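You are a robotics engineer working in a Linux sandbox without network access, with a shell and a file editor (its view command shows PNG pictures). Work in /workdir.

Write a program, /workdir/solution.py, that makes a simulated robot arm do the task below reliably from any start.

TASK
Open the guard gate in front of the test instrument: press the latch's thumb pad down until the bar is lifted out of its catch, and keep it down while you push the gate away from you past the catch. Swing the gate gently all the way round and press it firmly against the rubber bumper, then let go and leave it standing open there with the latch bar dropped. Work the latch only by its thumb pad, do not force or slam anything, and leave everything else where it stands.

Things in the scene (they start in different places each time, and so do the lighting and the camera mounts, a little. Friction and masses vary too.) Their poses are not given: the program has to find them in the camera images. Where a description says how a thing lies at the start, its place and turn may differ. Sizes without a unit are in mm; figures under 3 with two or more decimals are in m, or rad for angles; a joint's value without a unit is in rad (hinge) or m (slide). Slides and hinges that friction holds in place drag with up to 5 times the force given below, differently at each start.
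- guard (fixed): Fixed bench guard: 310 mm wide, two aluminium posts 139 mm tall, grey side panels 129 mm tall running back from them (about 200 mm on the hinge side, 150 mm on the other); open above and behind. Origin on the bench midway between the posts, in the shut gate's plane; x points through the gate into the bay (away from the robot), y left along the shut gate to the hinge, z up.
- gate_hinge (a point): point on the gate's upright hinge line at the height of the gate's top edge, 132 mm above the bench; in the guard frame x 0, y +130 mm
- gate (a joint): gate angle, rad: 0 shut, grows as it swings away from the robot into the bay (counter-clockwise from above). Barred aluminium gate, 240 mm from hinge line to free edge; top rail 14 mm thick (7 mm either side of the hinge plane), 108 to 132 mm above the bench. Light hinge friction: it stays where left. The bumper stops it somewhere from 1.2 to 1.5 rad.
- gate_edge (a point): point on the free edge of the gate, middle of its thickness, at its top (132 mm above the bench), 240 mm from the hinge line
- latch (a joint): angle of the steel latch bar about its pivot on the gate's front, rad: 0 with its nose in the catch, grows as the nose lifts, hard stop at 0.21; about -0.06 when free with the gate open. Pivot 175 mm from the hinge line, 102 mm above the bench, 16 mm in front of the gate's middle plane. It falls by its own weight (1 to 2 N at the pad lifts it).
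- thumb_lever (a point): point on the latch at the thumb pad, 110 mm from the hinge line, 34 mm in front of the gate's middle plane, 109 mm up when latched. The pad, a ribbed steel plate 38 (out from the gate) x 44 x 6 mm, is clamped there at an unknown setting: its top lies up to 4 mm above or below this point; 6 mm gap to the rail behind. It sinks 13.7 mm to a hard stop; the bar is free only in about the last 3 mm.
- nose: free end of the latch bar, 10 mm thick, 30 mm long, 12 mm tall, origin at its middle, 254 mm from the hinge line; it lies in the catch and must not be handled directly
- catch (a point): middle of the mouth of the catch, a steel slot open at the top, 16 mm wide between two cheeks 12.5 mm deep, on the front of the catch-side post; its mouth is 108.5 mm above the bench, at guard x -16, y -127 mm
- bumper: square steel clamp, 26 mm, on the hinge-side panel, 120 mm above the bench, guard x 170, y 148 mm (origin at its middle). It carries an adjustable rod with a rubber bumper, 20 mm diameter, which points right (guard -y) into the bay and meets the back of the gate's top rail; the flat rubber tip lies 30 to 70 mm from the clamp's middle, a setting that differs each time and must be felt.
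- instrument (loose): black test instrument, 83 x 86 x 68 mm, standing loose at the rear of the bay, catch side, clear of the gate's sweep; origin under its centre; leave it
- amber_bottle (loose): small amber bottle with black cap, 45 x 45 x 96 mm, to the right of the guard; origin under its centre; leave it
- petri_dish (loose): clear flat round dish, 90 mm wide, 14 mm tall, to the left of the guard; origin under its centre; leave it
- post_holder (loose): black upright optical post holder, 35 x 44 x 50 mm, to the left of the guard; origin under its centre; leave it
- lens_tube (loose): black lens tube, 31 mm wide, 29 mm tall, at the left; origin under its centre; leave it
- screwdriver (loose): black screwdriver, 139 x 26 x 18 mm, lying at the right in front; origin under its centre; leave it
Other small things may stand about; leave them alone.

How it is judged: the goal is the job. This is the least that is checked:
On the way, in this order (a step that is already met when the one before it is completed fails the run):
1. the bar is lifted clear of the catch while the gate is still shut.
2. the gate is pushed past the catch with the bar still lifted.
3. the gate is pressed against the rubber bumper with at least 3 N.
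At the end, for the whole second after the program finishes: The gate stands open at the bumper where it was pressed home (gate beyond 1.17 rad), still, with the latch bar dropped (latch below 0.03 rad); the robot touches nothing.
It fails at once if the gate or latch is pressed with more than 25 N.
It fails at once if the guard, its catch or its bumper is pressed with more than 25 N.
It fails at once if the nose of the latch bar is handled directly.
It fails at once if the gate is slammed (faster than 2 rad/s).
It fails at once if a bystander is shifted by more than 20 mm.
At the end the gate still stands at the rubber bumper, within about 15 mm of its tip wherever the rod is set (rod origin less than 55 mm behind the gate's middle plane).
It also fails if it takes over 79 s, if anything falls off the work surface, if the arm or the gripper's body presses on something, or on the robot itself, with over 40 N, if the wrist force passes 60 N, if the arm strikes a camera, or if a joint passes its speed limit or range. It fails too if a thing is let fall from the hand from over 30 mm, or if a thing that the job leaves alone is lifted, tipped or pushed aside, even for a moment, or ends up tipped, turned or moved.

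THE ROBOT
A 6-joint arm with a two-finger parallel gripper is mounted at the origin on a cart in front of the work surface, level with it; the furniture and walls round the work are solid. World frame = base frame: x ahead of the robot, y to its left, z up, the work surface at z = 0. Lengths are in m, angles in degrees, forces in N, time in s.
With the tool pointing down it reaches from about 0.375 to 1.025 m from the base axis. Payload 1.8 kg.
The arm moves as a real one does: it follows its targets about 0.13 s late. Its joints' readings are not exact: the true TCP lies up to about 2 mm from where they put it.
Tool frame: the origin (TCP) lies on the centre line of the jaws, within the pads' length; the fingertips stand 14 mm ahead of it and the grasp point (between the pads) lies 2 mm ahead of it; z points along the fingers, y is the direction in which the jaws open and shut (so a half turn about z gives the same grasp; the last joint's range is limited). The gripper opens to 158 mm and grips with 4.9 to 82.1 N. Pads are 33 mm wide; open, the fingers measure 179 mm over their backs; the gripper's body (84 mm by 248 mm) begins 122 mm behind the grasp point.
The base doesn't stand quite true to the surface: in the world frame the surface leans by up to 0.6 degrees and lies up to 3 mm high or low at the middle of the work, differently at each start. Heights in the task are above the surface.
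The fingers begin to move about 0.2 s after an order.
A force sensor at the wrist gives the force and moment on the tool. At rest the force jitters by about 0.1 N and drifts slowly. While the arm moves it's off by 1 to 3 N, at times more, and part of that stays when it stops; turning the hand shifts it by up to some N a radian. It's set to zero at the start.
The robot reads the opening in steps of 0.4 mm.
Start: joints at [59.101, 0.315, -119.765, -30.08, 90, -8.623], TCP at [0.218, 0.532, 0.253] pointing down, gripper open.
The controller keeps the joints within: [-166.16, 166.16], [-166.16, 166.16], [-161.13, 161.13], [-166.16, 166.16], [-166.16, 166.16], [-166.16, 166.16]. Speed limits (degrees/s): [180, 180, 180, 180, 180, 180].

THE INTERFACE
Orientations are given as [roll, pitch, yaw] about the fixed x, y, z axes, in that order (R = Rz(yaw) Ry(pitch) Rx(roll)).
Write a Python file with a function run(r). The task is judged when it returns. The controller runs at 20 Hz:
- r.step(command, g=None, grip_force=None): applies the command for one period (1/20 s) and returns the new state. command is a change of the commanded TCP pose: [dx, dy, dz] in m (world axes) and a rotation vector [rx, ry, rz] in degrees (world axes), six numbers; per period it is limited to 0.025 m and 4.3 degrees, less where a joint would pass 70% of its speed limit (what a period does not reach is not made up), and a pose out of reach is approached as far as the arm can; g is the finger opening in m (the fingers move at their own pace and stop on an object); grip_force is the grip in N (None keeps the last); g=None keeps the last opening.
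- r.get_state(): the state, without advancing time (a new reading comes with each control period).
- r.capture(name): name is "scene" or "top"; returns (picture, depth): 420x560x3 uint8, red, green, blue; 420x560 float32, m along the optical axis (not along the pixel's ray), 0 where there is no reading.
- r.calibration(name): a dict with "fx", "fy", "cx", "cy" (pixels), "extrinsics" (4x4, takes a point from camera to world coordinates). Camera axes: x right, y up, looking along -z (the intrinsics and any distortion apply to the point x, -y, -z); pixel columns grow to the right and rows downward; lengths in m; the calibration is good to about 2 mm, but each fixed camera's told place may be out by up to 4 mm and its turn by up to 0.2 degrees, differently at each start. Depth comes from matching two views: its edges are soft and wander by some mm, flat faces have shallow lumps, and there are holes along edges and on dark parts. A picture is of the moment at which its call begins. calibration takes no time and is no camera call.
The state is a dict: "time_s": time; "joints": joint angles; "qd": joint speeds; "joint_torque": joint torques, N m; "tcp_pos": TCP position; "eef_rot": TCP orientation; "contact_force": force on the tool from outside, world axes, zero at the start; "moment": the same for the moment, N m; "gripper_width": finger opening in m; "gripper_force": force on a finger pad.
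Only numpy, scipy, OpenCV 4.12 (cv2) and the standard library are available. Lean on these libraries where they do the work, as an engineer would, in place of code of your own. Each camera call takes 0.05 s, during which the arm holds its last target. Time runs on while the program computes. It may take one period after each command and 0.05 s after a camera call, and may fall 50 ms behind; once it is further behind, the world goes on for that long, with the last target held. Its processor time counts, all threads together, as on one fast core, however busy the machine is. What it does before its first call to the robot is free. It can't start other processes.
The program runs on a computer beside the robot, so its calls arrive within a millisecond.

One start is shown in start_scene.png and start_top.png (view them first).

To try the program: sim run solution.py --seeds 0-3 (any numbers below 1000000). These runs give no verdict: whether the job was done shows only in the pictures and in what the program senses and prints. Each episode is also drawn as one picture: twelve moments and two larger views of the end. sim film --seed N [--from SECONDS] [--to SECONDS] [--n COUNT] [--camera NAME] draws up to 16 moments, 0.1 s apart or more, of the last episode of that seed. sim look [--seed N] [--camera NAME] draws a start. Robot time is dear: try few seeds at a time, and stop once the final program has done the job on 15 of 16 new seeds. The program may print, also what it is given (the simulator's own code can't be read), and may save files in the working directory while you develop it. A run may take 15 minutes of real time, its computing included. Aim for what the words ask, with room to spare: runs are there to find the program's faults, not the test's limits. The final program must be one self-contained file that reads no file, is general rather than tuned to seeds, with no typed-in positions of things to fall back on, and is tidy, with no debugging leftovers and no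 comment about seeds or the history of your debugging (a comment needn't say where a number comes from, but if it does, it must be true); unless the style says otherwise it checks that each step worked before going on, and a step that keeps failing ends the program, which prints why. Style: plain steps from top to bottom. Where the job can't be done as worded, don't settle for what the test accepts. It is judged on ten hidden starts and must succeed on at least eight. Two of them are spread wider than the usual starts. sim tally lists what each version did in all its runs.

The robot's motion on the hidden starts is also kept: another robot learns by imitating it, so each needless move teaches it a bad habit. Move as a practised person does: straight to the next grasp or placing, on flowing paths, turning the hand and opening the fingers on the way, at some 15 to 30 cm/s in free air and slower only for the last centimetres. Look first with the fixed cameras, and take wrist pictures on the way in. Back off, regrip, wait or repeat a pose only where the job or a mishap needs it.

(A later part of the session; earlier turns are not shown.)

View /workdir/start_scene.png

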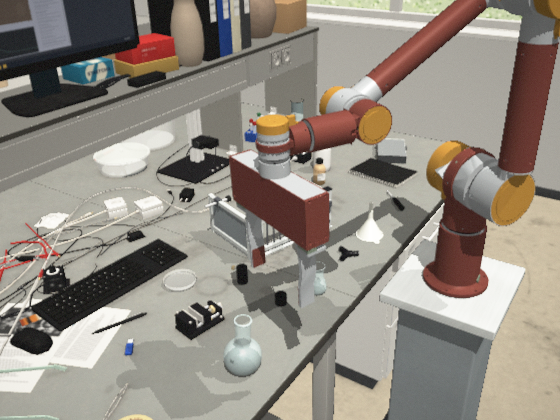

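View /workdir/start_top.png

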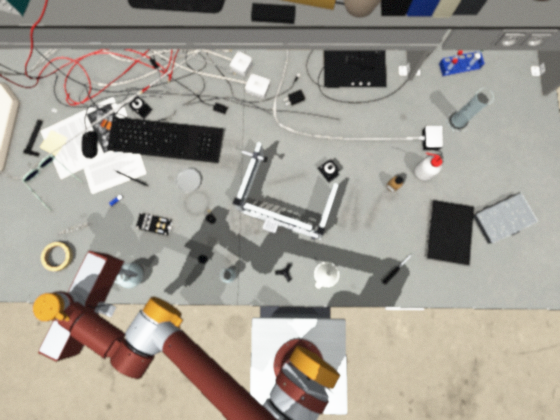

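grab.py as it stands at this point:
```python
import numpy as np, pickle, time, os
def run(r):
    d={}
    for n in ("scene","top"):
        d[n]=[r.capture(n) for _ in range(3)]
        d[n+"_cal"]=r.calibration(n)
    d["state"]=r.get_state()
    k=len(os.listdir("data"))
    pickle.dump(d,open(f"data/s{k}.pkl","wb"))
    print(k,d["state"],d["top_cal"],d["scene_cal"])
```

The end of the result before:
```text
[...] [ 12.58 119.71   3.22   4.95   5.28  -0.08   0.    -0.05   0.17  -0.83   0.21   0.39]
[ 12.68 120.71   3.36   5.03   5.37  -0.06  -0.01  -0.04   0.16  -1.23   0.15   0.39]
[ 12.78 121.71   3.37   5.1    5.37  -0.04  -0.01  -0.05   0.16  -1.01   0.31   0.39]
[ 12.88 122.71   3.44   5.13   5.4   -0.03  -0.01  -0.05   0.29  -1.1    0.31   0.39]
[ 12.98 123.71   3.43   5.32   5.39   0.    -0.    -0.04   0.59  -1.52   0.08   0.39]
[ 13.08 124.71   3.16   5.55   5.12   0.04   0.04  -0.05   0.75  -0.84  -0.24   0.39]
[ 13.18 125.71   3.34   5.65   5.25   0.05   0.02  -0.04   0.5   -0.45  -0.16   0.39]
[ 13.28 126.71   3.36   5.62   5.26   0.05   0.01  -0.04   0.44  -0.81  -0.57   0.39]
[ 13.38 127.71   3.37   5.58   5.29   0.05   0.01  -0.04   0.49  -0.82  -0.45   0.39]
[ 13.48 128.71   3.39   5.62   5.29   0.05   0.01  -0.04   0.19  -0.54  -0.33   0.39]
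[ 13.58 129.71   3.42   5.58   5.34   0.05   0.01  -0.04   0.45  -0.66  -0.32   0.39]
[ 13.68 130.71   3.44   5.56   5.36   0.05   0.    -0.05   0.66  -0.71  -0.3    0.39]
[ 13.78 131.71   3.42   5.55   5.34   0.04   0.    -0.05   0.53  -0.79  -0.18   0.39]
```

```bash
cd /workdir; python3 -c "
import pickle,numpy as np,cv2
L,p1,p2,pose,pl=pickle.load(open('exp.pkl','rb'))
f=lambda a,s:cv2.resize(a[s][...,::-1],None,fx=4.5,fy=4.5,interpolation=cv2.INTER_CUBIC)
cv2.imwrite('a.png',np.vstack([np.hstack([f(p['scene'][0][0],np.s_[120:280,190:370]),f(p['top'][0][0],np.s_[120:280,220:400])]) for p in (p1,p2)]))"
```

View /workdir/a.png

View /workdir/pics/film_9_0.png

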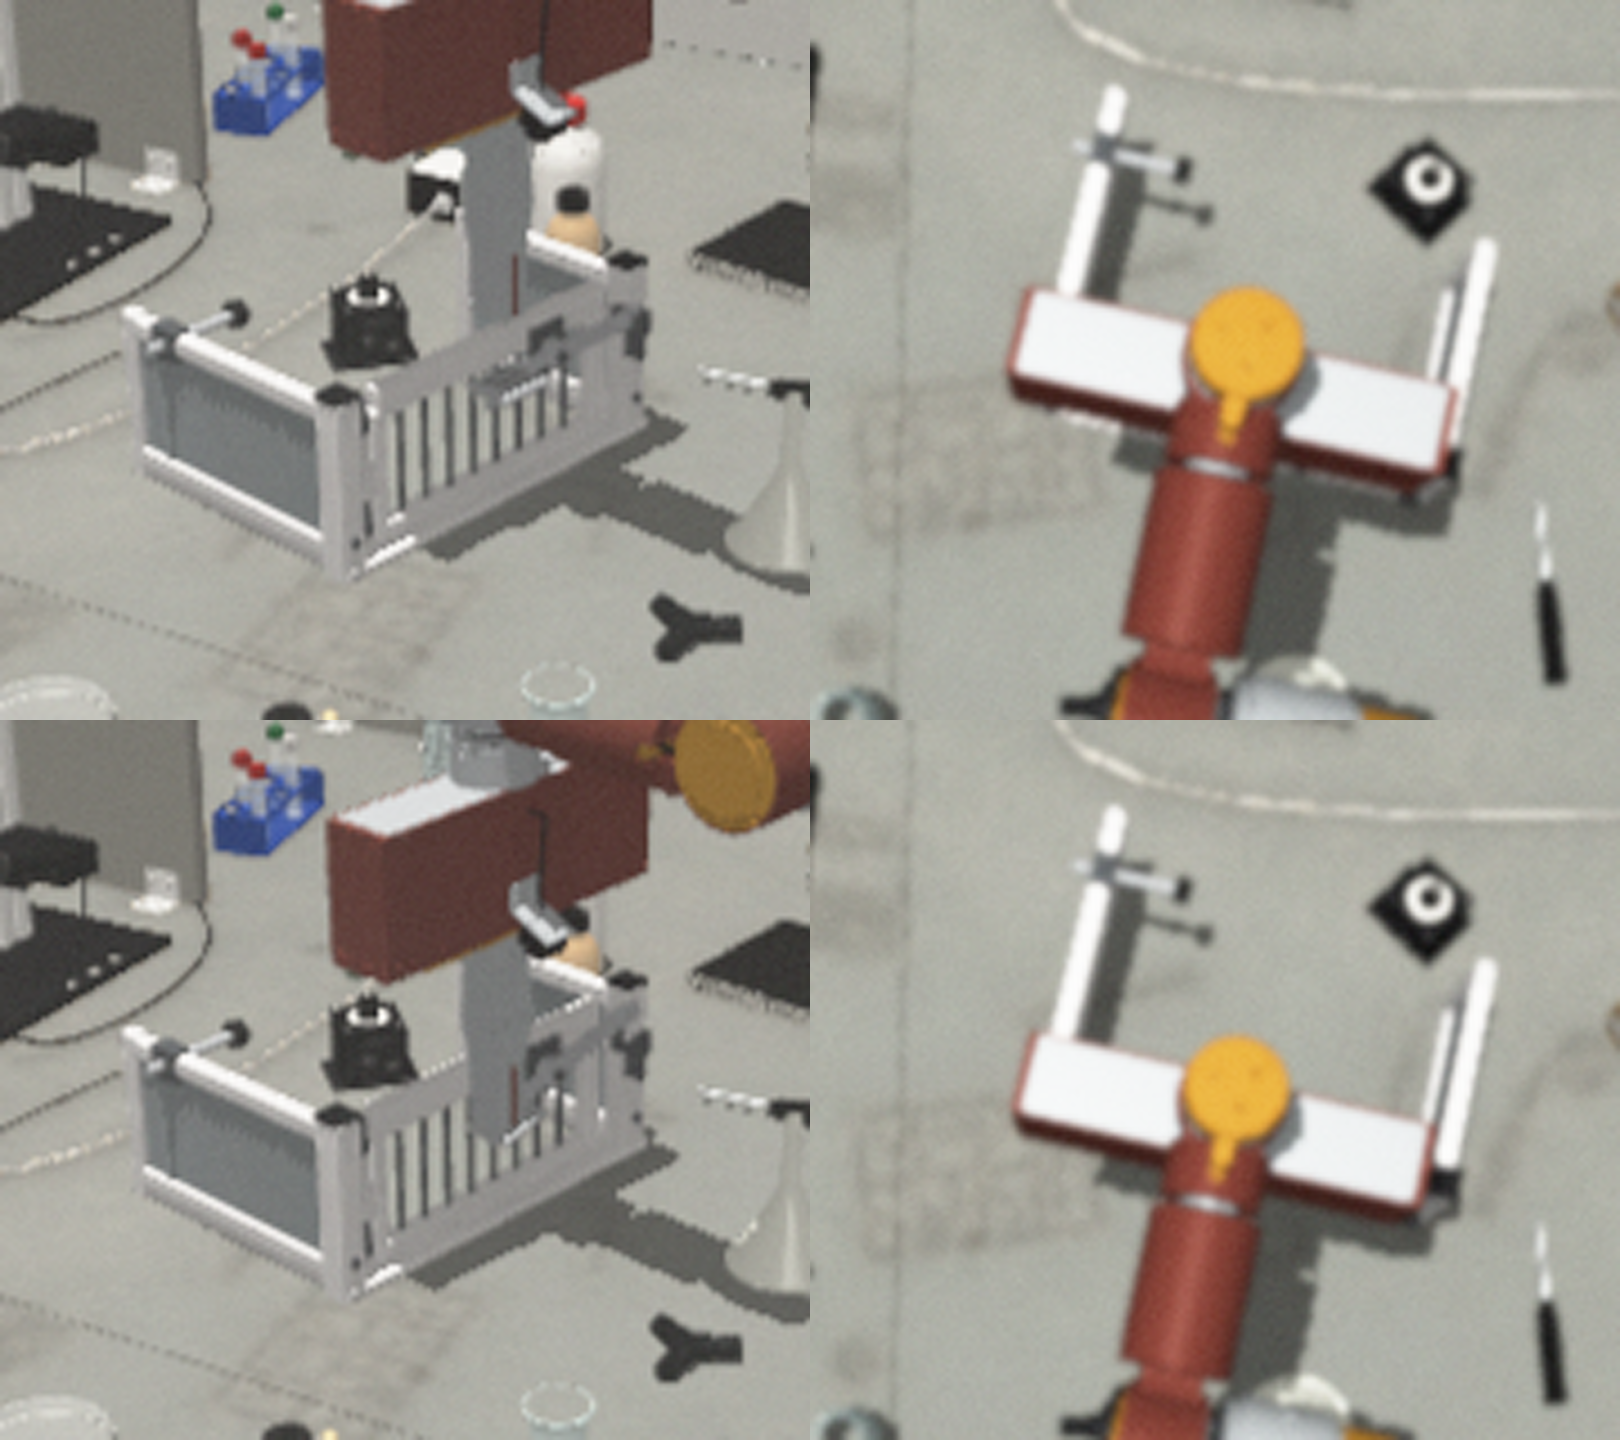

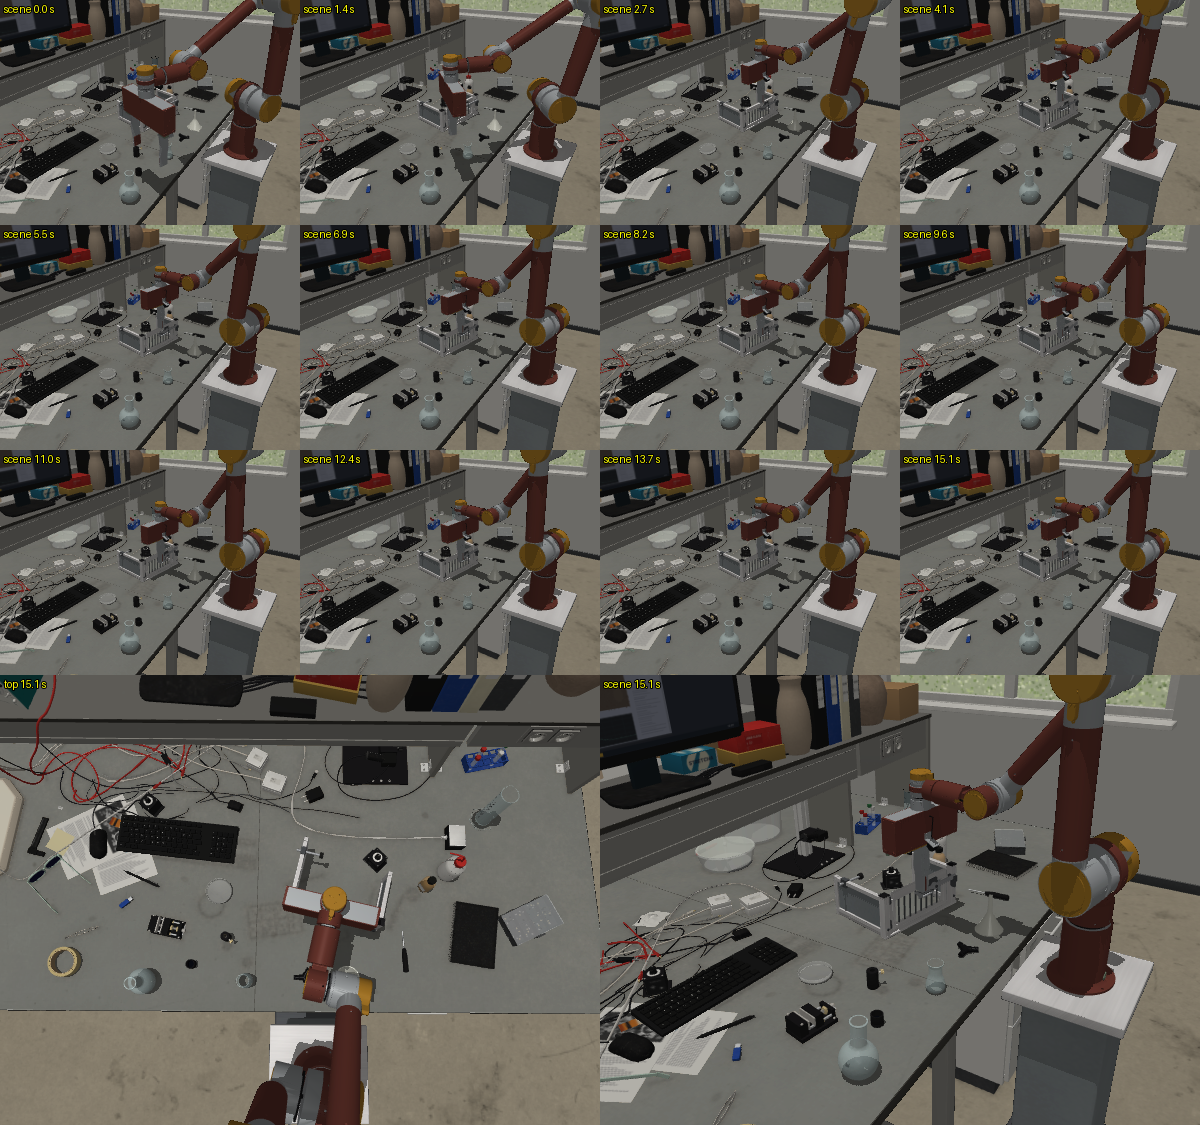

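```bash
cd /workdir; cat > solution.py <<'E'
"""Open the guard gate: thumb the latch, swing the gate round, press it on its bumper, let go.

The shut fingers point down and serve as a thumb: their tip works the pad, their edge pushes
the gate's top rail. Lengths are in m, angles in rad, forces in N. A hand pose is (x, y, z, yaw).
"""
import cv2
import numpy as np
from scipy.optimize import least_squares

# Robot
DT = 0.05
START = np.array([0.218, 0.532, 0.253])  # the controller's first target; the arm sags from it
TIP = 0.014                              # fingertips below the TCP
FINGER_HALF_WIDTH = 0.0165

# Guard frame: centre lines (x0, y0, x1, y1) of the shut gate and the two side panels
WALLS = np.array([[0, -0.105, 0, 0.148], [0, 0.148, 0.205, 0.148], [0, -0.138, 0.160, -0.138]])
HINGE = np.array([0.0, 0.130])
PAD = np.array([-0.034, 0.020, 0.109])
RAIL_HALF_THICKNESS = 0.007
PAD_SINK = 0.012                         # travel of the pad under the fingertip

# Where the fingers work on the gate
RADIUS = 0.106                           # from the hinge line
ON_PAD = 0.036                           # in front of the gate's middle plane
ON_RAIL = RAIL_HALF_THICKNESS + FINGER_HALF_WIDTH
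PAD_RELEASE = 0.022                      # rise from the pad's hard stop that leaves the latch free

# Gate angles
PAST_CATCH, PAD_RELEASED, FEEL_FROM, BEYOND_BUMPER = 0.45, 0.85, 1.08, 1.72

# Speeds and forces
TRAVEL_SPEED, TRAVEL_ACCEL = 0.29, 0.5
CATCH_RATE, SWING_RATE, FEEL_RATE, SWING_ACCEL = 0.25, 0.65, 0.17, 1.2
PAD_FORCE, BUMPER_FORCE, BLOCKED_FORCE = 7.0, 11.0, 12.0
TRIES = 3


class Failed(Exception):
    """A step did not work."""


def rot2(angle):
    c, s = np.cos(angle), np.sin(angle)
    return np.array([[c, -s], [s, c]])


def ease(x, x0, x1):
    """Rises smoothly from 0 at x0 to 1 at x1."""
    t = np.clip((x - x0) / (x1 - x0), 0, 1)
    return t * t * (3 - 2 * t)


# ---------------------------------------------------------------- seeing

def look(r, camera):
    """Points over the bench as (x, y, height above it), and the bench plane z = a x + b y + c."""
    depth, cal = r.capture(camera)[1], r.calibration(camera)
    v, u = np.nonzero(depth)
    rays = np.c_[(u - cal["cx"]) / cal["fx"], (cal["cy"] - v) / cal["fy"], -np.ones(len(u))]
    mount = np.asarray(cal["extrinsics"])
    points = (rays * depth[v, u, None]) @ mount[:3, :3].T + mount[:3, 3]
    points = points[(points[:, 0] > 0.28) & (points[:, 0] < 0.98) & (np.abs(points[:, 1]) < 0.6)]
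    sample, plane = points[::7], np.zeros(3)
    for band in (0.025, 0.010, 0.006, 0.005):
        flat = sample[np.abs(sample[:, 2] - sample[:, :2] @ plane[:2] - plane[2]) < band]
        plane = np.linalg.lstsq(np.c_[flat[:, :2], np.ones(len(flat))], flat[:, 2], rcond=None)[0]
    points[:, 2] -= points[:, :2] @ plane[:2] + plane[2]
    return points, plane


def wall_distance(xy, pose):
    """Distance of world points from the nearest wall of a guard standing at (x, y, yaw)."""
    along = WALLS[:, 2:] - WALLS[:, :2]
    offset = ((xy - pose[:2]) @ rot2(pose[2]))[:, None] - WALLS[:, :2]
    t = np.clip((offset * along).sum(-1) / (along * along).sum(-1), 0, 1)
    return np.linalg.norm(offset - t[..., None] * along, axis=-1).min(1)


def match_guard(points):
    """The guard's (x, y, yaw) from the U of its top edges, and the share of that U that is seen."""
    cell, corner = 0.005, np.array([0.2, -0.7])
    tops = points[(points[:, 2] > 0.113) & (points[:, 2] < 0.150), :2]
    seen = np.zeros((170, 280), np.float32)
    seen[tuple(np.rint((tops - corner) / cell).astype(int).T)] = 1
    seen = cv2.dilate(seen, np.ones((3, 3)))
    outline = np.vstack([np.linspace(wall[:2], wall[2:], 40) for wall in WALLS])
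    matches = []
    for yaw in np.radians(np.arange(-72, 73, 4)):
        cells = np.rint(outline @ rot2(yaw).T / cell).astype(int)
        low = cells.min(0)
        template = np.zeros(np.ptp(cells, axis=0) + 1, np.float32)
        np.add.at(template, tuple((cells - low).T), 1 / len(cells))
        _, share, _, (col, row) = cv2.minMaxLoc(cv2.matchTemplate(seen, template, cv2.TM_CCORR))
        matches.append((share, np.r_[corner + (np.array([row, col]) - low) * cell, yaw]))
    share, pose = max(matches, key=lambda match: match[0])
    tops = tops[wall_distance(tops[:, :2], pose) < 0.02]
    if len(tops) < 50:
        return pose, 0.0
    fit = least_squares(lambda p: wall_distance(tops, p), pose, loss="soft_l1", f_scale=0.005)
    return fit.x, share


class Gate:
    """Where the gate stands: its hinge, its heading when shut and the height of its thumb pad."""

    def __init__(self, pose, plane, pad_height):
        self.yaw, self.plane, self.pad_height = pose[2], plane, pad_height
        self.hinge = pose[:2] + rot2(self.yaw) @ HINGE

    def hand_pose(self, angle, in_front, height):
        """Hand square to the gate at this angle, with its fingertips at this height."""
        xy = self.hinge + rot2(self.yaw + angle) @ [-in_front, -RADIUS]
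        return np.r_[xy, xy @ self.plane[:2] + self.plane[2] + height + TIP, self.yaw + angle]

    def forward(self, angle):
        """The direction in which the gate is pushed at this angle."""
        return np.array([np.cos(self.yaw + angle), np.sin(self.yaw + angle), 0.0])

    def seen_angle(self, points):
        """The angle of the top rail in a view, or None if it is hidden."""
        xy = (points[(points[:, 2] > 0.120) & (points[:, 2] < 0.140), :2] - self.hinge) @ rot2(self.yaw)
        radius = np.linalg.norm(xy, axis=1)
        xy = xy[(radius > 0.10) & (radius < 0.24) & (xy[:, 1] < 0)]
        angles = np.arctan2(xy[:, 0], -xy[:, 1])
        return np.median(angles) if len(angles) > 20 else None


def find_gate(r):
    for _ in range(TRIES):
        points, plane = look(r, "top")
        pose, share = match_guard(points)
        local = np.c_[(points[:, :2] - pose[:2]) @ rot2(pose[2]), points[:, 2]]
        pad = local[(np.abs(local - PAD) < [0.010, 0.013, 0.014]).all(1)]
        if share > 0.7 and len(pad) >= 10:
            return Gate(pose, plane, np.median(pad[:, 2]))
    raise Failed("the guard and its thumb pad are not to be found in the top view")


# ---------------------------------------------------------------- moving

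class Hand:
    """Keeps track of the commanded pose and of the latest wrist forces."""

    def __init__(self, r):
        self.r, self.state = r, r.get_state()
        self.pose = np.r_[START, np.radians(self.state["eef_rot"][2])]
        self.forces = [np.asarray(self.state["contact_force"])]

    def step(self, pose):
        change = pose - self.pose
        self.state = self.r.step([*change[:3], 0, 0, np.degrees(change[3])], g=0.0, grip_force=30)
        self.pose = pose
        self.forces.append(np.asarray(self.state["contact_force"]))

    def force(self, samples=1):
        return np.median(self.forces[-samples:], axis=0)

    def glide(self, via1, via2, goal, start_speed=0.0, end_speed=0.0):
        """Follow a Bezier curve through free air, turning the hand on the way."""
        t = np.linspace(0, 1, 300)[:, None]
        path = ((1 - t) ** 3 * self.pose[:3] + 3 * t * (1 - t) ** 2 * via1[:3]
                + 3 * t * t * (1 - t) * via2[:3] + t ** 3 * goal[:3])
        pieces = np.linalg.norm(np.diff(path, axis=0), axis=1)
        s = np.r_[0, np.cumsum(pieces)]
        yaw = self.pose[3] + (goal[3] - self.pose[3]) * ease(s, 0, 0.9 * s[-1])
        speed = np.sqrt(np.minimum(start_speed ** 2 + 2 * TRAVEL_ACCEL * s,
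                                   end_speed ** 2 + TRAVEL_ACCEL * (s[-1] - s))).clip(max=TRAVEL_SPEED)
        times = np.r_[0, np.cumsum(2 * pieces / (speed[1:] + speed[:-1]))]
        for now in np.linspace(0, times[-1], int(np.ceil(times[-1] / DT)) + 1)[1:]:
            self.step(np.array([np.interp(now, times, column) for column in (*path.T, yaw)]))
            if np.linalg.norm(self.force()) > 20:
                raise Failed("the hand met something on its way")


def up(height):
    return np.array([0, 0, height, 0])


# ---------------------------------------------------------------- the steps

def reach_over_pad(hand, gate):
    """One sweep that shuts the fingers, squares the hand and curves down to just above the pad."""
    goal = gate.hand_pose(0, ON_PAD, gate.pad_height + 0.014)
    above = goal + up(0.10)
    hand.glide(hand.pose + (above - hand.pose) * [0.55, 0.55, 0, 0], above, goal, end_speed=0.04)
    if np.linalg.norm(hand.state["tcp_pos"][:2] - goal[:2]) > 0.012:
        raise Failed("the arm did not get to the thumb pad")
    if hand.state["gripper_width"] > 0.004:
        raise Failed("the fingers did not shut")


def press_pad(hand, gate, zero):
    """Press the pad on to its hard stop. Returns the fingers' offset from the gate and their height."""
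    in_front, height = ON_PAD, gate.pad_height + 0.014
    stop = gate.pad_height - PAD_SINK
    for _ in range(TRIES):
        while (hand.force() - zero)[2] < 0.5 * PAD_FORCE:
            if height < stop - 0.016:
                raise Failed("the pad's hard stop was not felt")
            height -= DT * np.interp(height - stop, [0.004, 0.022], [0.010, 0.040])
            hand.step(gate.hand_pose(0, in_front, height))
        if height < gate.pad_height:
            return in_front, height
        # Stopped too high, so on the rail: come off it and down again further out.
        in_front, height = in_front + 0.008, height + 0.015
        goal = gate.hand_pose(0, in_front, height)
        hand.glide(hand.pose + up(0.015), goal + up(0.005), goal)
    raise Failed("the fingers keep stopping above the thumb pad")


def push_past_catch(hand, gate, zero, in_front, height):
    """Start the gate with the pad held on its stop. Returns angle, swing rate and fingertip height."""
    angle = rate = 0.0
    pad_force, blocked, backing = PAD_FORCE, 0, False
    deadline = hand.state["time_s"] + 20
    while angle < PAST_CATCH:
        if hand.state["time_s"] > deadline:
            raise Failed("the pad could not be kept down")
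        force = hand.force() - zero
        if not backing and -force @ gate.forward(angle) > BLOCKED_FORCE:
            # The bar still hangs in the catch: take the load off it and press harder.
            blocked, backing, pad_force, rate = blocked + 1, True, pad_force + 2, -CATCH_RATE
            if blocked == TRIES:
                raise Failed("the gate does not pass the catch")
        backing = backing and angle > 0
        if backing:
            wanted = -CATCH_RATE
        elif force[2] < 0.4 * pad_force:
            wanted = 0.0
        else:
            wanted = CATCH_RATE + (SWING_RATE - CATCH_RATE) * ease(angle, 0.15, 0.35)
        rate += np.clip(wanted - rate, -SWING_ACCEL * DT, SWING_ACCEL * DT)
        angle = max(angle + rate * DT, 0.0)
        height += np.clip(0.00003 * (force[2] - pad_force), -0.0003, 0.0005)
        hand.step(gate.hand_pose(angle, in_front, height))
    return angle, rate, height


def swing_round(hand, gate, zero, in_front, angle, rate, height):
    """Swing on, letting the pad up and going over to the rail, and slow down short of the bumper."""
    while angle < FEEL_FROM:
        if -(hand.force() - zero) @ gate.forward(angle) > BLOCKED_FORCE:
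            raise Failed("the gate is blocked short of the bumper")
        rate = min(rate + SWING_ACCEL * DT, SWING_RATE,
                   np.sqrt(FEEL_RATE ** 2 + SWING_ACCEL * (FEEL_FROM - angle)))
        angle += rate * DT
        offset = in_front + (ON_RAIL - in_front) * ease(angle, PAST_CATCH, FEEL_FROM)
        hand.step(gate.hand_pose(angle, offset, height + PAD_RELEASE * ease(angle, PAST_CATCH, PAD_RELEASED)))
    return angle, height + PAD_RELEASE


def press_on_bumper(hand, gate, zero, angle, height):
    """Feel for the bumper and lean on it firmly for a moment. Returns the angle and the force."""
    firm = 0
    for _ in range(int(10 / DT)):
        push = -(hand.force() - zero) @ gate.forward(angle)
        firm = firm + 1 if push > 0.85 * BUMPER_FORCE else 0
        if firm * DT >= 0.4:
            return angle, push
        if angle > BEYOND_BUMPER:
            break
        angle += DT * FEEL_RATE * np.clip((BUMPER_FORCE - push) / (0.8 * BUMPER_FORCE), -1, 1)
        hand.step(gate.hand_pose(angle, ON_RAIL, height))
    raise Failed("the bumper was not felt")


def let_go(hand, gate, zero, angle):
    """Unload slowly, so that the rubber does not throw the gate back, then rise clear."""
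    back = np.r_[-gate.forward(angle), 0]
    speed = 0.012
    for _ in range(int(1.5 / DT)):
        hand.step(hand.pose + back * speed * DT)
        if -(hand.force() - zero) @ gate.forward(angle) < 1.5:
            break
    goal = hand.pose + 0.015 * back + up(0.07)
    hand.glide(hand.pose + 0.006 * back + up(0.002), goal - up(0.05), goal, start_speed=speed)


def run(r):
    hand = Hand(r)
    try:
        gate = find_gate(r)

        reach_over_pad(hand, gate)
        zero = hand.force(samples=5)

        in_front, height = press_pad(hand, gate, zero)
        angle, rate, height = push_past_catch(hand, gate, zero, in_front, height)
        angle, height = swing_round(hand, gate, zero, in_front, angle, rate, height)
        zero = hand.force(samples=7)

        angle, push = press_on_bumper(hand, gate, zero, angle, height)
        let_go(hand, gate, zero, angle)

        seen = gate.seen_angle(look(r, "scene")[0])
        print(f"Pressed the gate home with {push:.1f} N at {angle:.2f} rad; seen {seen}")
    except Failed as reason:
        print(f"Stopped: {reason}.")
E
cat > mkdev.sh <<'E'
sed 's/^def run(r):/def _run(r):/' solution.py > dev.py
cat >> dev.py <<'P'

import pickle, os, sys
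def run(r):
    L=[];caps=[]
    class W:
        def __getattr__(s,n):return getattr(r,n)
        def step(s,*a,**k):
            st=r.step(*a,**k);f=sys._getframe(2)
            n=f.f_code.co_name
            if n=='glide':n=f.f_back.f_code.co_name+'*'
            L.append((n,f.f_locals.get('angle',0),sys._getframe(1).f_locals['pose'].copy(),st));return st
        def capture(s,n):
            c=r.capture(n);caps.append((n,c,r.calibration(n)));return c
    G=[];fg=globals()['find_gate']
    def f2(x):
        G.append(fg(x));return G[0]
    globals()['find_gate']=f2
    _run(W())
    for i in range(20):st=r.step([0]*6)
    end={n:(r.capture(n),r.calibration(n)) for n in('scene','top')}
    g=G[0];name=f"logs/{g.hinge[0]*1e3:.0f}_{g.hinge[1]*1e3:.0f}_{np.degrees(g.yaw):.0f}.pkl"
    pickle.dump((L,caps,end,vars(g),st),open(name,'wb'));print(name)
P
E
cat > show.py <<'E'
import pickle,sys,numpy as np
np.set_printoptions(linewidth=200,suppress=True,precision=1)
L,caps,end,g,st=pickle.load(open(sys.argv[1],'rb'));print(g)
for n,a,p,s in L[44::int(sys.argv[2])]:
    c,sn=np.cos(p[3]),np.sin(p[3]);R=np.array([[c,sn,0],[-sn,c,0],[0,0,1]])
    print(f"{s['time_s']:.2f} {n[:12]:12} a={a:.3f} z={s['tcp_pos'][2]*1e3-14:.1f} err",R@(s['tcp_pos']-p[:3])*1e3,'F',R@s['contact_force'])
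E
mkdir -p logs; sh mkdev.sh; sim run dev.py --seeds 0; python3 show.py logs/*.pkl 1
```

```text
seed 0: ran (13.11 s, 0.06 s of it while the program computed)
  peaks (forces smoothed over 0.04 s; joint_speed as a share of its limit): {'wrist_N': 18.35, 'joint_speed': 0.22}
  printed:
    Pressed the gate home with 11.2 N at 1.28 rad; seen 1.250994540144755
    logs/541_75_-14.pkl
seed 0 drawn, picture: /workdir/pics/film_10_0.png
1 run
{'yaw': np.float64(-0.23983589571045877), 'plane': array([-0.,  0.,  0.]), 'pad_height': np.float64(0.11317739732787258), 'hinge': array([0.5, 0.1])}
2.36 reach_over_p a=0.000 z=205.3 err [-19.3  21.7  10.6] F [ 0.3 -0.7 -0.5]
2.41 reach_over_p a=0.000 z=201.2 err [-18.9  20.1  10.7] F [ 1.7 -0.7 -0.3]
2.46 reach_over_p a=0.000 z=196.8 err [-18.5  18.5  10.6] F [ 0.5 -0.9 -0.7]
2.51 reach_over_p a=0.000 z=192.3 err [-17.8  16.9  10.8] F [ 0.  -1.9 -1.4]
2.56 reach_over_p a=0.000 z=188.0 err [-16.5  15.3  11.4] F [ 0.7 -1.   0.2]
2.61 reach_over_p a=0.000 z=183.8 err [-14.9  13.7  12.2] F [ 0.8 -1.4 -0.4]
2.66 reach_over_p a=0.000 z=179.2 err [-13.4  12.   12.9] F [ 1.1 -0.9 -0.2]
2.71 reach_over_p a=0.000 z=174.5 err [-11.7  10.3  13.5] F [ 0.4 -0.4 -1.3]
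2.76 reach_over_p a=0.000 z=170.1 err [-9.3  8.5 14.5] F [ 1.3  0.2 -1.3]
2.81 reach_over_p a=0.000 z=166.1 err [-6.5  6.8 15.6] F [ 1.2 -1.  -0.6]
2.86 reach_over_p a=0.000 z=162.0 err [-3.8  5.1 16.4] F [ 1.7 -1.4  0.5]
2.91 reach_over_p a=0.000 z=157.1 err [-2.2  3.5 16. ] F [ 1.7 -1.3 -0.1]
2.96 reach_over_p a=0.000 z=151.8 err [-1.4  2.2 14.7] F [ 0.7 -0.9 -0.1]
3.01 reach_over_p a=0.000 z=146.8 err [-0.9  1.2 13.2] F [ 0.1 -2.  -0.6]
3.06 reach_over_p a=0.000 z=142.5 err [-0.3  0.4 11.8] F [ 0.9 -0.7  0. ]
3.11 reach_over_p a=0.000 z=138.8 err [ 0.3  0.  10.3] F [ 1.2 -0.1 -0.4]
3.16 press_pad    a=0.000 z=135.2 err [ 0.6 -0.2  8.7] F [ 0.6 -0.9 -0.8]
3.21 press_pad    a=0.000 z=131.9 err [ 0.5 -0.2  7.4] F [ 0.5 -1.2 -0.6]
3.26 press_pad    a=0.000 z=129.0 err [ 0.4 -0.2  6.5] F [ 0.9 -0.3 -0.3]
3.31 press_pad    a=0.000 z=126.6 err [ 0.5 -0.2  5.9] F [ 1.1 -1.  -0.5]
3.36 press_pad    a=0.000 z=124.3 err [ 0.5 -0.2  5.3] F [ 0.8 -1.1 -0.5]
3.41 press_pad    a=0.000 z=122.1 err [ 0.5 -0.2  4.6] F [ 0.3 -0.8 -0.1]
3.46 press_pad    a=0.000 z=120.0 err [ 0.3 -0.2  3.9] F [ 0.6 -0.5 -0.2]
3.51 press_pad    a=0.000 z=118.1 err [ 0.2 -0.2  3.4] F [ 0.8 -0.3 -0.7]
3.56 press_pad    a=0.000 z=116.6 err [ 0.2 -0.2  3. ] F [ 0.9 -1.  -0.6]
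3.61 press_pad    a=0.000 z=115.1 err [ 0.2 -0.2  2.6] F [ 0.5 -0.4 -1. ]
3.66 press_pad    a=0.000 z=113.9 err [ 0.2 -0.   2.4] F [-0.3 -0.6  0.5]
3.71 press_pad    a=0.000 z=112.7 err [0.2 0.1 2.2] F [ 0.1 -0.3  0.7]
3.76 press_pad    a=0.000 z=111.7 err [0.2 0.2 1.9] F [0.3 0.2 0.8]
3.81 press_pad    a=0.000 z=110.7 err [0.2 0.3 1.7] F [0.2 0.2 0.6]
3.86 press_pad    a=0.000 z=109.8 err [0.2 0.3 1.6] F [0.3 0.4 0.7]
3.91 press_pad    a=0.000 z=109.0 err [0.2 0.4 1.4] F [0.4 0.7 0.6]
3.96 press_pad    a=0.000 z=108.2 err [0.2 0.4 1.2] F [0.1 0.8 0.7]
4.01 press_pad    a=0.000 z=107.5 err [0.2 0.5 1.1] F [0.2 1.  0.7]
4.06 press_pad    a=0.000 z=107.0 err [0.2 0.4 1. ] F [0.4 0.7 1. ]
4.11 press_pad    a=0.000 z=106.4 err [0.2 0.3 0.9] F [0.7 0.7 0.8]
4.16 press_pad    a=0.000 z=105.9 err [0.2 0.1 0.9] F [0.6 0.1 0.7]
4.21 press_pad    a=0.000 z=105.4 err [0.2 0.1 0.9] F [0.8 0.7 0.8]
4.26 press_pad    a=0.000 z=104.9 err [0.2 0.1 0.9] F [0.8 0.5 0.9]
4.31 press_pad    a=0.000 z=104.3 err [0.2 0.1 0.9] F [0.8 0.8 0.5]
4.36 press_pad    a=0.000 z=103.8 err [0.2 0.1 0.9] F [0.7 0.8 0.4]
4.41 press_pad    a=0.000 z=103.4 err [0.2 0.1 0.9] F [0.6 1.  0.6]
4.46 press_pad    a=0.000 z=102.8 err [0.2 0.1 0.8] F [1.  1.  0.4]
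4.51 press_pad    a=0.000 z=102.3 err [0.2 0.  0.9] F [1.1 0.8 0.5]
4.56 press_pad    a=0.000 z=102.0 err [0.4 0.  1.1] F [-0.9  1.2  4. ]
4.61 push_past_ca a=0.003 z=102.0 err [0.6 0.  1.1] F [-0.3  0.9  4.9]
4.66 push_past_ca a=0.009 z=101.9 err [0.4 0.1 1.1] F [-0.4  0.4  6.4]
4.71 push_past_ca a=0.018 z=101.8 err [-0.2  0.3  1.1] F [-0.8  0.3  7.8]
4.76 push_past_ca a=0.030 z=101.7 err [-1.1  0.7  0.9] F [-1.   0.2  9.8]
4.81 push_past_ca a=0.043 z=101.6 err [-2.   1.   0.7] F [-0.6 -0.1 11.7]
4.86 push_past_ca a=0.055 z=101.4 err [-2.7  1.2  0.4] F [-1.1 -0.1 13.9]
4.91 push_past_ca a=0.068 z=101.5 err [-2.9  1.3  0.3] F [-0.1 -0.3 12.8]
4.96 push_past_ca a=0.080 z=101.6 err [-3.   1.4  0.1] F [-0.5 -0.4 12. ]
5.01 push_past_ca a=0.092 z=101.6 err [-3.   1.5  0.1] F [-0.1 -0.6 10.7]
5.06 push_past_ca a=0.105 z=101.7 err [-3.1  1.5  0. ] F [-0.6 -0.8  9.5]
5.11 push_past_ca a=0.117 z=101.7 err [-3.2  1.6 -0. ] F [-1.1 -0.5  8.4]
5.16 push_past_ca a=0.130 z=101.7 err [-3.2  1.6 -0. ] F [-1.3 -0.8  7.4]
5.21 push_past_ca a=0.143 z=101.8 err [-3.2  1.7 -0. ] F [-0.4 -0.8  7.4]
5.26 push_past_ca a=0.155 z=101.8 err [-3.1  1.7  0. ] F [-0.4 -0.6  7.5]
5.31 push_past_ca a=0.168 z=101.8 err [-3.2  1.8 -0. ] F [-0.3 -0.6  6.5]
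5.36 push_past_ca a=0.180 z=101.8 err [-3.1  1.8  0. ] F [-0.6  0.1  7.1]
5.41 push_past_ca a=0.194 z=101.8 err [-3.3  1.9 -0. ] F [-1.   0.5  6.7]
5.46 push_past_ca a=0.209 z=101.8 err [-3.5  2.   0. ] F [-1.1 -0.   7.6]
5.51 push_past_ca a=0.226 z=101.8 err [-3.8  2.2  0. ] F [-0.9 -0.3  7.7]
5.56 push_past_ca a=0.245 z=101.8 err [-4.2  2.4 -0. ] F [-0.6  0.4  8.1]
5.61 push_past_ca a=0.267 z=101.8 err [-4.8  2.7 -0. ] F [-0.8  0.7  7.8]
5.66 push_past_ca a=0.291 z=101.8 err [-5.4  3.  -0.1] F [-0.7  0.7  7.9]
5.71 push_past_ca a=0.319 z=101.8 err [-6.2  3.3 -0.1] F [-0.7 -0.2  8.2]
5.76 push_past_ca a=0.350 z=101.8 err [-6.9  3.7 -0.1] F [-0.9  0.1  8. ]
5.81 push_past_ca a=0.382 z=101.8 err [-7.5  4.1 -0.2] F [-0.6  0.5  8.2]
5.86 push_past_ca a=0.415 z=101.8 err [-7.8  4.3 -0.2] F [-1.   0.5  7.8]
5.91 push_past_ca a=0.447 z=101.8 err [-7.8  4.5 -0.2] F [-0.4  0.7  8.1]
5.96 push_past_ca a=0.480 z=101.8 err [-7.8  4.5 -0.2] F [0.2 1.8 8.3]
6.01 swing_round  a=0.512 z=101.8 err [-8.1  4.5 -1.6] F [0.1 3.  8.9]
6.06 swing_round  a=0.545 z=101.9 err [-8.5  4.6 -3.3] F [0.7 3.3 7.7]
6.11 swing_round  a=0.577 z=102.0 err [-9.5  4.8 -5.3] F [1.  4.1 5.5]
6.16 swing_round  a=0.610 z=102.2 err [-11.    5.1  -7.5] F [0.9 5.  2.6]
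6.21 swing_round  a=0.642 z=103.0 err [-13.7   3.3  -9.3] F [-1.1  0.  -0.3]
6.26 swing_round  a=0.675 z=104.9 err [-14.9   2.2 -10.2] F [-2.4 -1.4  0.2]
6.31 swing_round  a=0.707 z=107.5 err [-14.7   2.3 -10.1] F [-1.4 -0.1  0.1]
6.36 swing_round  a=0.740 z=109.5 err [-15.9   2.3 -10.4] F [-2.2  1.  -1.3]
6.41 swing_round  a=0.772 z=110.8 err [-17.4   2.6 -11.1] F [-3.3 -0.1 -3.6]
6.46 swing_round  a=0.804 z=113.1 err [-17.6   2.5 -10.1] F [-3.  -0.4 -2.9]
6.51 swing_round  a=0.834 z=115.8 err [-16.6   1.9  -8.1] F [-3.5 -0.2 -1.4]
6.56 swing_round  a=0.862 z=118.1 err [-15.4   1.3  -5.9] F [-2.9 -0.7 -0.2]
6.61 swing_round  a=0.889 z=119.6 err [-14.6   0.8  -4.5] F [-1.3 -0.5  0.2]
6.66 swing_round  a=0.915 z=119.9 err [-14.1   0.7  -4.1] F [ 0.2 -1.7 -0.7]
6.71 swing_round  a=0.939 z=119.9 err [-14.    0.5  -4.2] F [-1.1 -1.3  1. ]
6.76 swing_round  a=0.961 z=119.9 err [-13.4   0.4  -4.1] F [-1.6 -1.3  0.1]
6.81 swing_round  a=0.982 z=120.0 err [-12.7   0.3  -4.1] F [-1.4 -1.9 -0.4]
6.86 swing_round  a=1.001 z=119.9 err [-12.2   0.2  -4.1] F [-1.3 -1.6  0.9]
6.91 swing_round  a=1.018 z=120.0 err [-11.6   0.   -4.1] F [-1.3 -0.7  0.5]
6.96 swing_round  a=1.034 z=120.0 err [-11.1  -0.1  -4.1] F [-1.6 -1.2  0.4]
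7.01 swing_round  a=1.049 z=120.1 err [-10.5  -0.3  -4. ] F [-1.5 -1.3  0.4]
7.06 swing_round  a=1.062 z=120.0 err [-10.   -0.2  -4.1] F [-1.6 -1.3  0.4]
7.11 swing_round  a=1.073 z=120.1 err [-9.5 -0.2 -4. ] F [-1.5 -1.2 -0.5]
7.16 swing_round  a=1.083 z=120.3 err [-8.6 -0.1 -3.8] F [-1.  -1.1 -0.3]
7.21 press_on_bum a=1.091 z=120.7 err [-7.3  0.2 -3.4] F [-1.6 -0.9 -1.3]
7.26 press_on_bum a=1.100 z=121.3 err [-5.9  0.4 -2.8] F [-1.  -0.5 -1.7]
7.31 press_on_bum a=1.108 z=121.9 err [-4.6  0.6 -2.2] F [-0.8 -0.6 -1.1]
7.36 press_on_bum a=1.117 z=122.3 err [-3.8  0.7 -1.8] F [-0.9 -0.6 -0.9]
7.41 press_on_bum a=1.125 z=122.6 err [-3.5  0.8 -1.5] F [-1.2 -0.1 -1.3]
7.46 press_on_bum a=1.134 z=122.7 err [-3.4  0.8 -1.4] F [-1.3 -0.4 -1.8]
7.51 press_on_bum a=1.142 z=122.9 err [-3.2  0.8 -1.3] F [-1.7 -0.5 -2. ]
7.56 press_on_bum a=1.151 z=123.0 err [-3.   0.8 -1.2] F [-1.4 -0.7 -2.1]
7.61 press_on_bum a=1.159 z=123.1 err [-2.6  0.9 -1. ] F [-1.6 -0.5 -2.2]
7.66 press_on_bum a=1.168 z=123.3 err [-2.3  0.9 -0.8] F [-1.7 -0.3 -1.7]
7.71 press_on_bum a=1.176 z=123.4 err [-2.1  0.9 -0.8] F [-1.1  0.1 -1.7]
7.76 press_on_bum a=1.185 z=123.4 err [-2.   0.9 -0.7] F [-1.4  0.2 -1.4]
7.81 press_on_bum a=1.193 z=123.4 err [-2.1  1.  -0.8] F [-1.2  0.1 -1.6]
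7.86 press_on_bum a=1.202 z=123.4 err [-2.1  1.  -0.7] F [-1.4 -0.  -0.9]
7.91 press_on_bum a=1.210 z=123.4 err [-2.   1.  -0.8] F [-1.   0.8 -1. ]
7.96 press_on_bum a=1.219 z=123.4 err [-2.   1.  -0.7] F [-1.5  0.7 -1.4]
8.01 press_on_bum a=1.227 z=123.4 err [-2.   1.  -0.7] F [-1.9  0.8 -1.4]
8.06 press_on_bum a=1.236 z=123.4 err [-1.9  1.  -0.8] F [-1.3  1.  -1.5]
8.11 press_on_bum a=1.244 z=123.4 err [-1.9  1.  -0.7] F [-1.6  1.  -0.8]
8.16 press_on_bum a=1.253 z=123.4 err [-2.4  0.9 -0.7] F [-3.7  3.1  1.4]
8.21 press_on_bum a=1.261 z=123.4 err [-3.1  0.9 -0.8] F [-5.3  4.7  2.8]
8.26 press_on_bum a=1.268 z=123.2 err [-3.8  0.7 -0.9] F [-7.   4.7  3.8]
8.31 press_on_bum a=1.274 z=123.1 err [-4.4  0.6 -1. ] F [-8.9  6.2  5.2]
8.36 press_on_bum a=1.278 z=123.0 err [-4.8  0.5 -1.2] F [-10.9   7.    6.7]
8.41 press_on_bum a=1.279 z=122.9 err [-4.9  0.3 -1.2] F [-11.5   8.    7.5]
8.46 press_on_bum a=1.281 z=122.9 err [-5.1  0.2 -1.3] F [-12.    8.5   8. ]
8.51 press_on_bum a=1.281 z=122.8 err [-5.2  0.1 -1.3] F [-12.1   8.9   8.2]
8.56 press_on_bum a=1.282 z=122.8 err [-5.2  0.  -1.3] F [-12.6   8.8   8.5]
8.61 press_on_bum a=1.282 z=122.8 err [-5.2  0.  -1.3] F [-12.9   9.1   8.6]
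8.66 press_on_bum a=1.282 z=122.8 err [-5.2  0.  -1.3] F [-13.1   9.3   8.8]
8.71 press_on_bum a=1.282 z=122.8 err [-5.2  0.  -1.3] F [-13.1   9.3   9. ]
8.76 press_on_bum a=1.281 z=122.9 err [-5.2  0.  -1.3] F [-12.9   9.4   9. ]
8.81 let_go       a=1.281 z=122.8 err [-4.6  0.  -1.3] F [-13.    9.3   9. ]
8.86 let_go       a=1.281 z=122.9 err [-4.  -0.  -1.3] F [-13.    9.3   8.9]
8.91 let_go       a=1.281 z=122.9 err [-3.4 -0.  -1.3] F [-13.1   9.2   8.9]
8.96 let_go       a=1.281 z=122.8 err [-2.8 -0.  -1.3] F [-13.    9.1   8.8]
9.01 let_go       a=1.281 z=122.9 err [-2.2 -0.1 -1.3] F [-12.9   9.1   8.8]
9.06 let_go       a=1.281 z=122.8 err [-1.6 -0.  -1.3] F [-13.    9.    8.6]
9.11 let_go       a=1.281 z=122.8 err [-1.  -0.1 -1.3] F [-13.    8.9   8.5]
9.16 let_go       a=1.281 z=122.9 err [-0.4 -0.1 -1.3] F [-12.8   8.6   8.4]
9.21 let_go       a=1.281 z=122.8 err [ 0.1 -0.1 -1.3] F [-13.    8.6   8.2]
9.26 let_go       a=1.281 z=122.9 err [ 0.8 -0.1 -1.3] F [-12.8   8.5   8.2]
9.31 let_go       a=1.281 z=122.8 err [ 1.4 -0.1 -1.3] F [-12.7   8.3   8. ]
9.36 let_go       a=1.281 z=122.9 err [ 1.9 -0.1 -1.3] F [-11.7   8.2   8.5]
9.41 let_go       a=1.281 z=122.8 err [ 2.5 -0.1 -1.4] F [-10.9   7.7   8.9]
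9.46 let_go       a=1.281 z=122.8 err [ 3.1 -0.1 -1.4] F [-9.7  6.8  8.1]
9.51 let_go       a=1.281 z=122.6 err [ 3.6 -0.2 -1.6] F [-7.9  4.4  6.2]
9.56 let_go       a=1.281 z=122.6 err [ 4.2 -0.3 -1.6] F [-6.5  3.1  5.1]
9.61 let_go       a=1.281 z=122.6 err [ 4.7 -0.2 -1.5] F [-4.8  1.   2.9]
9.66 let_go       a=1.281 z=122.6 err [ 5.2 -0.2 -1.6] F [-3.5 -0.4  1.3]
9.71 let_go       a=1.281 z=122.6 err [ 5.7 -0.  -1.5] F [-1.9 -2.  -0.2]
9.76 let_go*      a=0.000 z=122.5 err [ 6.7  0.8 -2.1] F [-0.7 -1.2  0.1]
9.81 let_go*      a=0.000 z=122.2 err [ 8.   1.9 -3.9] F [ 0.6  0.1 -0.5]
9.86 let_go*      a=0.000 z=122.5 err [ 8.4  2.3 -6.5] F [ 0.3  0.5 -1.1]
9.91 let_go*      a=0.000 z=124.0 err [ 8.1  1.7 -9.1] F [ 0.1  0.5 -1.9]
9.96 let_go*      a=0.000 z=127.3 err [  8.1   0.4 -11.2] F [-0.2  0.5 -1.6]
10.01 let_go*      a=0.000 z=131.9 err [  7.7  -0.5 -13.4] F [ 0.7  0.1 -1.2]
10.06 let_go*      a=0.000 z=136.5 err [  6.1   0.1 -16. ] F [ 0.8 -0.5 -0. ]
10.11 let_go*      a=0.000 z=140.8 err [  3.9   2.  -18.2] F [-0.8 -0.4 -1.3]
10.16 let_go*      a=0.000 z=146.2 err [  2.5   3.3 -18.9] F [-0.   1.5 -2.5]
10.21 let_go*      a=0.000 z=153.2 err [  1.8   3.  -17.4] F [-0.3  1.2 -0.7]
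10.26 let_go*      a=0.000 z=160.5 err [  1.4   2.1 -15.1] F [-0.5  0.7 -0.3]
10.31 let_go*      a=0.000 z=166.7 err [  1.2   1.7 -13.2] F [-0.6 -0.5  0.5]
10.36 let_go*      a=0.000 z=171.9 err [  0.8   1.7 -11.8] F [-0.6 -0.3 -0.2]
10.41 let_go*      a=0.000 z=176.4 err [  0.4   1.6 -10.4] F [-0.1  0.8  0.2]
10.46 let_go*      a=0.000 z=180.6 err [ 0.2  1.3 -8.9] F [ 0.1 -0.2 -0.5]
10.51 let_go*      a=0.000 z=184.4 err [ 0.2  0.9 -7.2] F [-0.4 -0.5  0.4]
10.56 let_go*      a=0.000 z=187.4 err [ 0.2  0.7 -5.6] F [ 0.  -0.4  0.3]
10.61 let_go*      a=0.000 z=189.7 err [ 0.2  0.5 -4.1] F [-0.4 -0.5  0.1]
10.66 let_go*      a=0.000 z=191.4 err [ 0.2  0.5 -2.8] F [-0.3 -0.7  0.3]
```

View /workdir/pics/film_10_0.png

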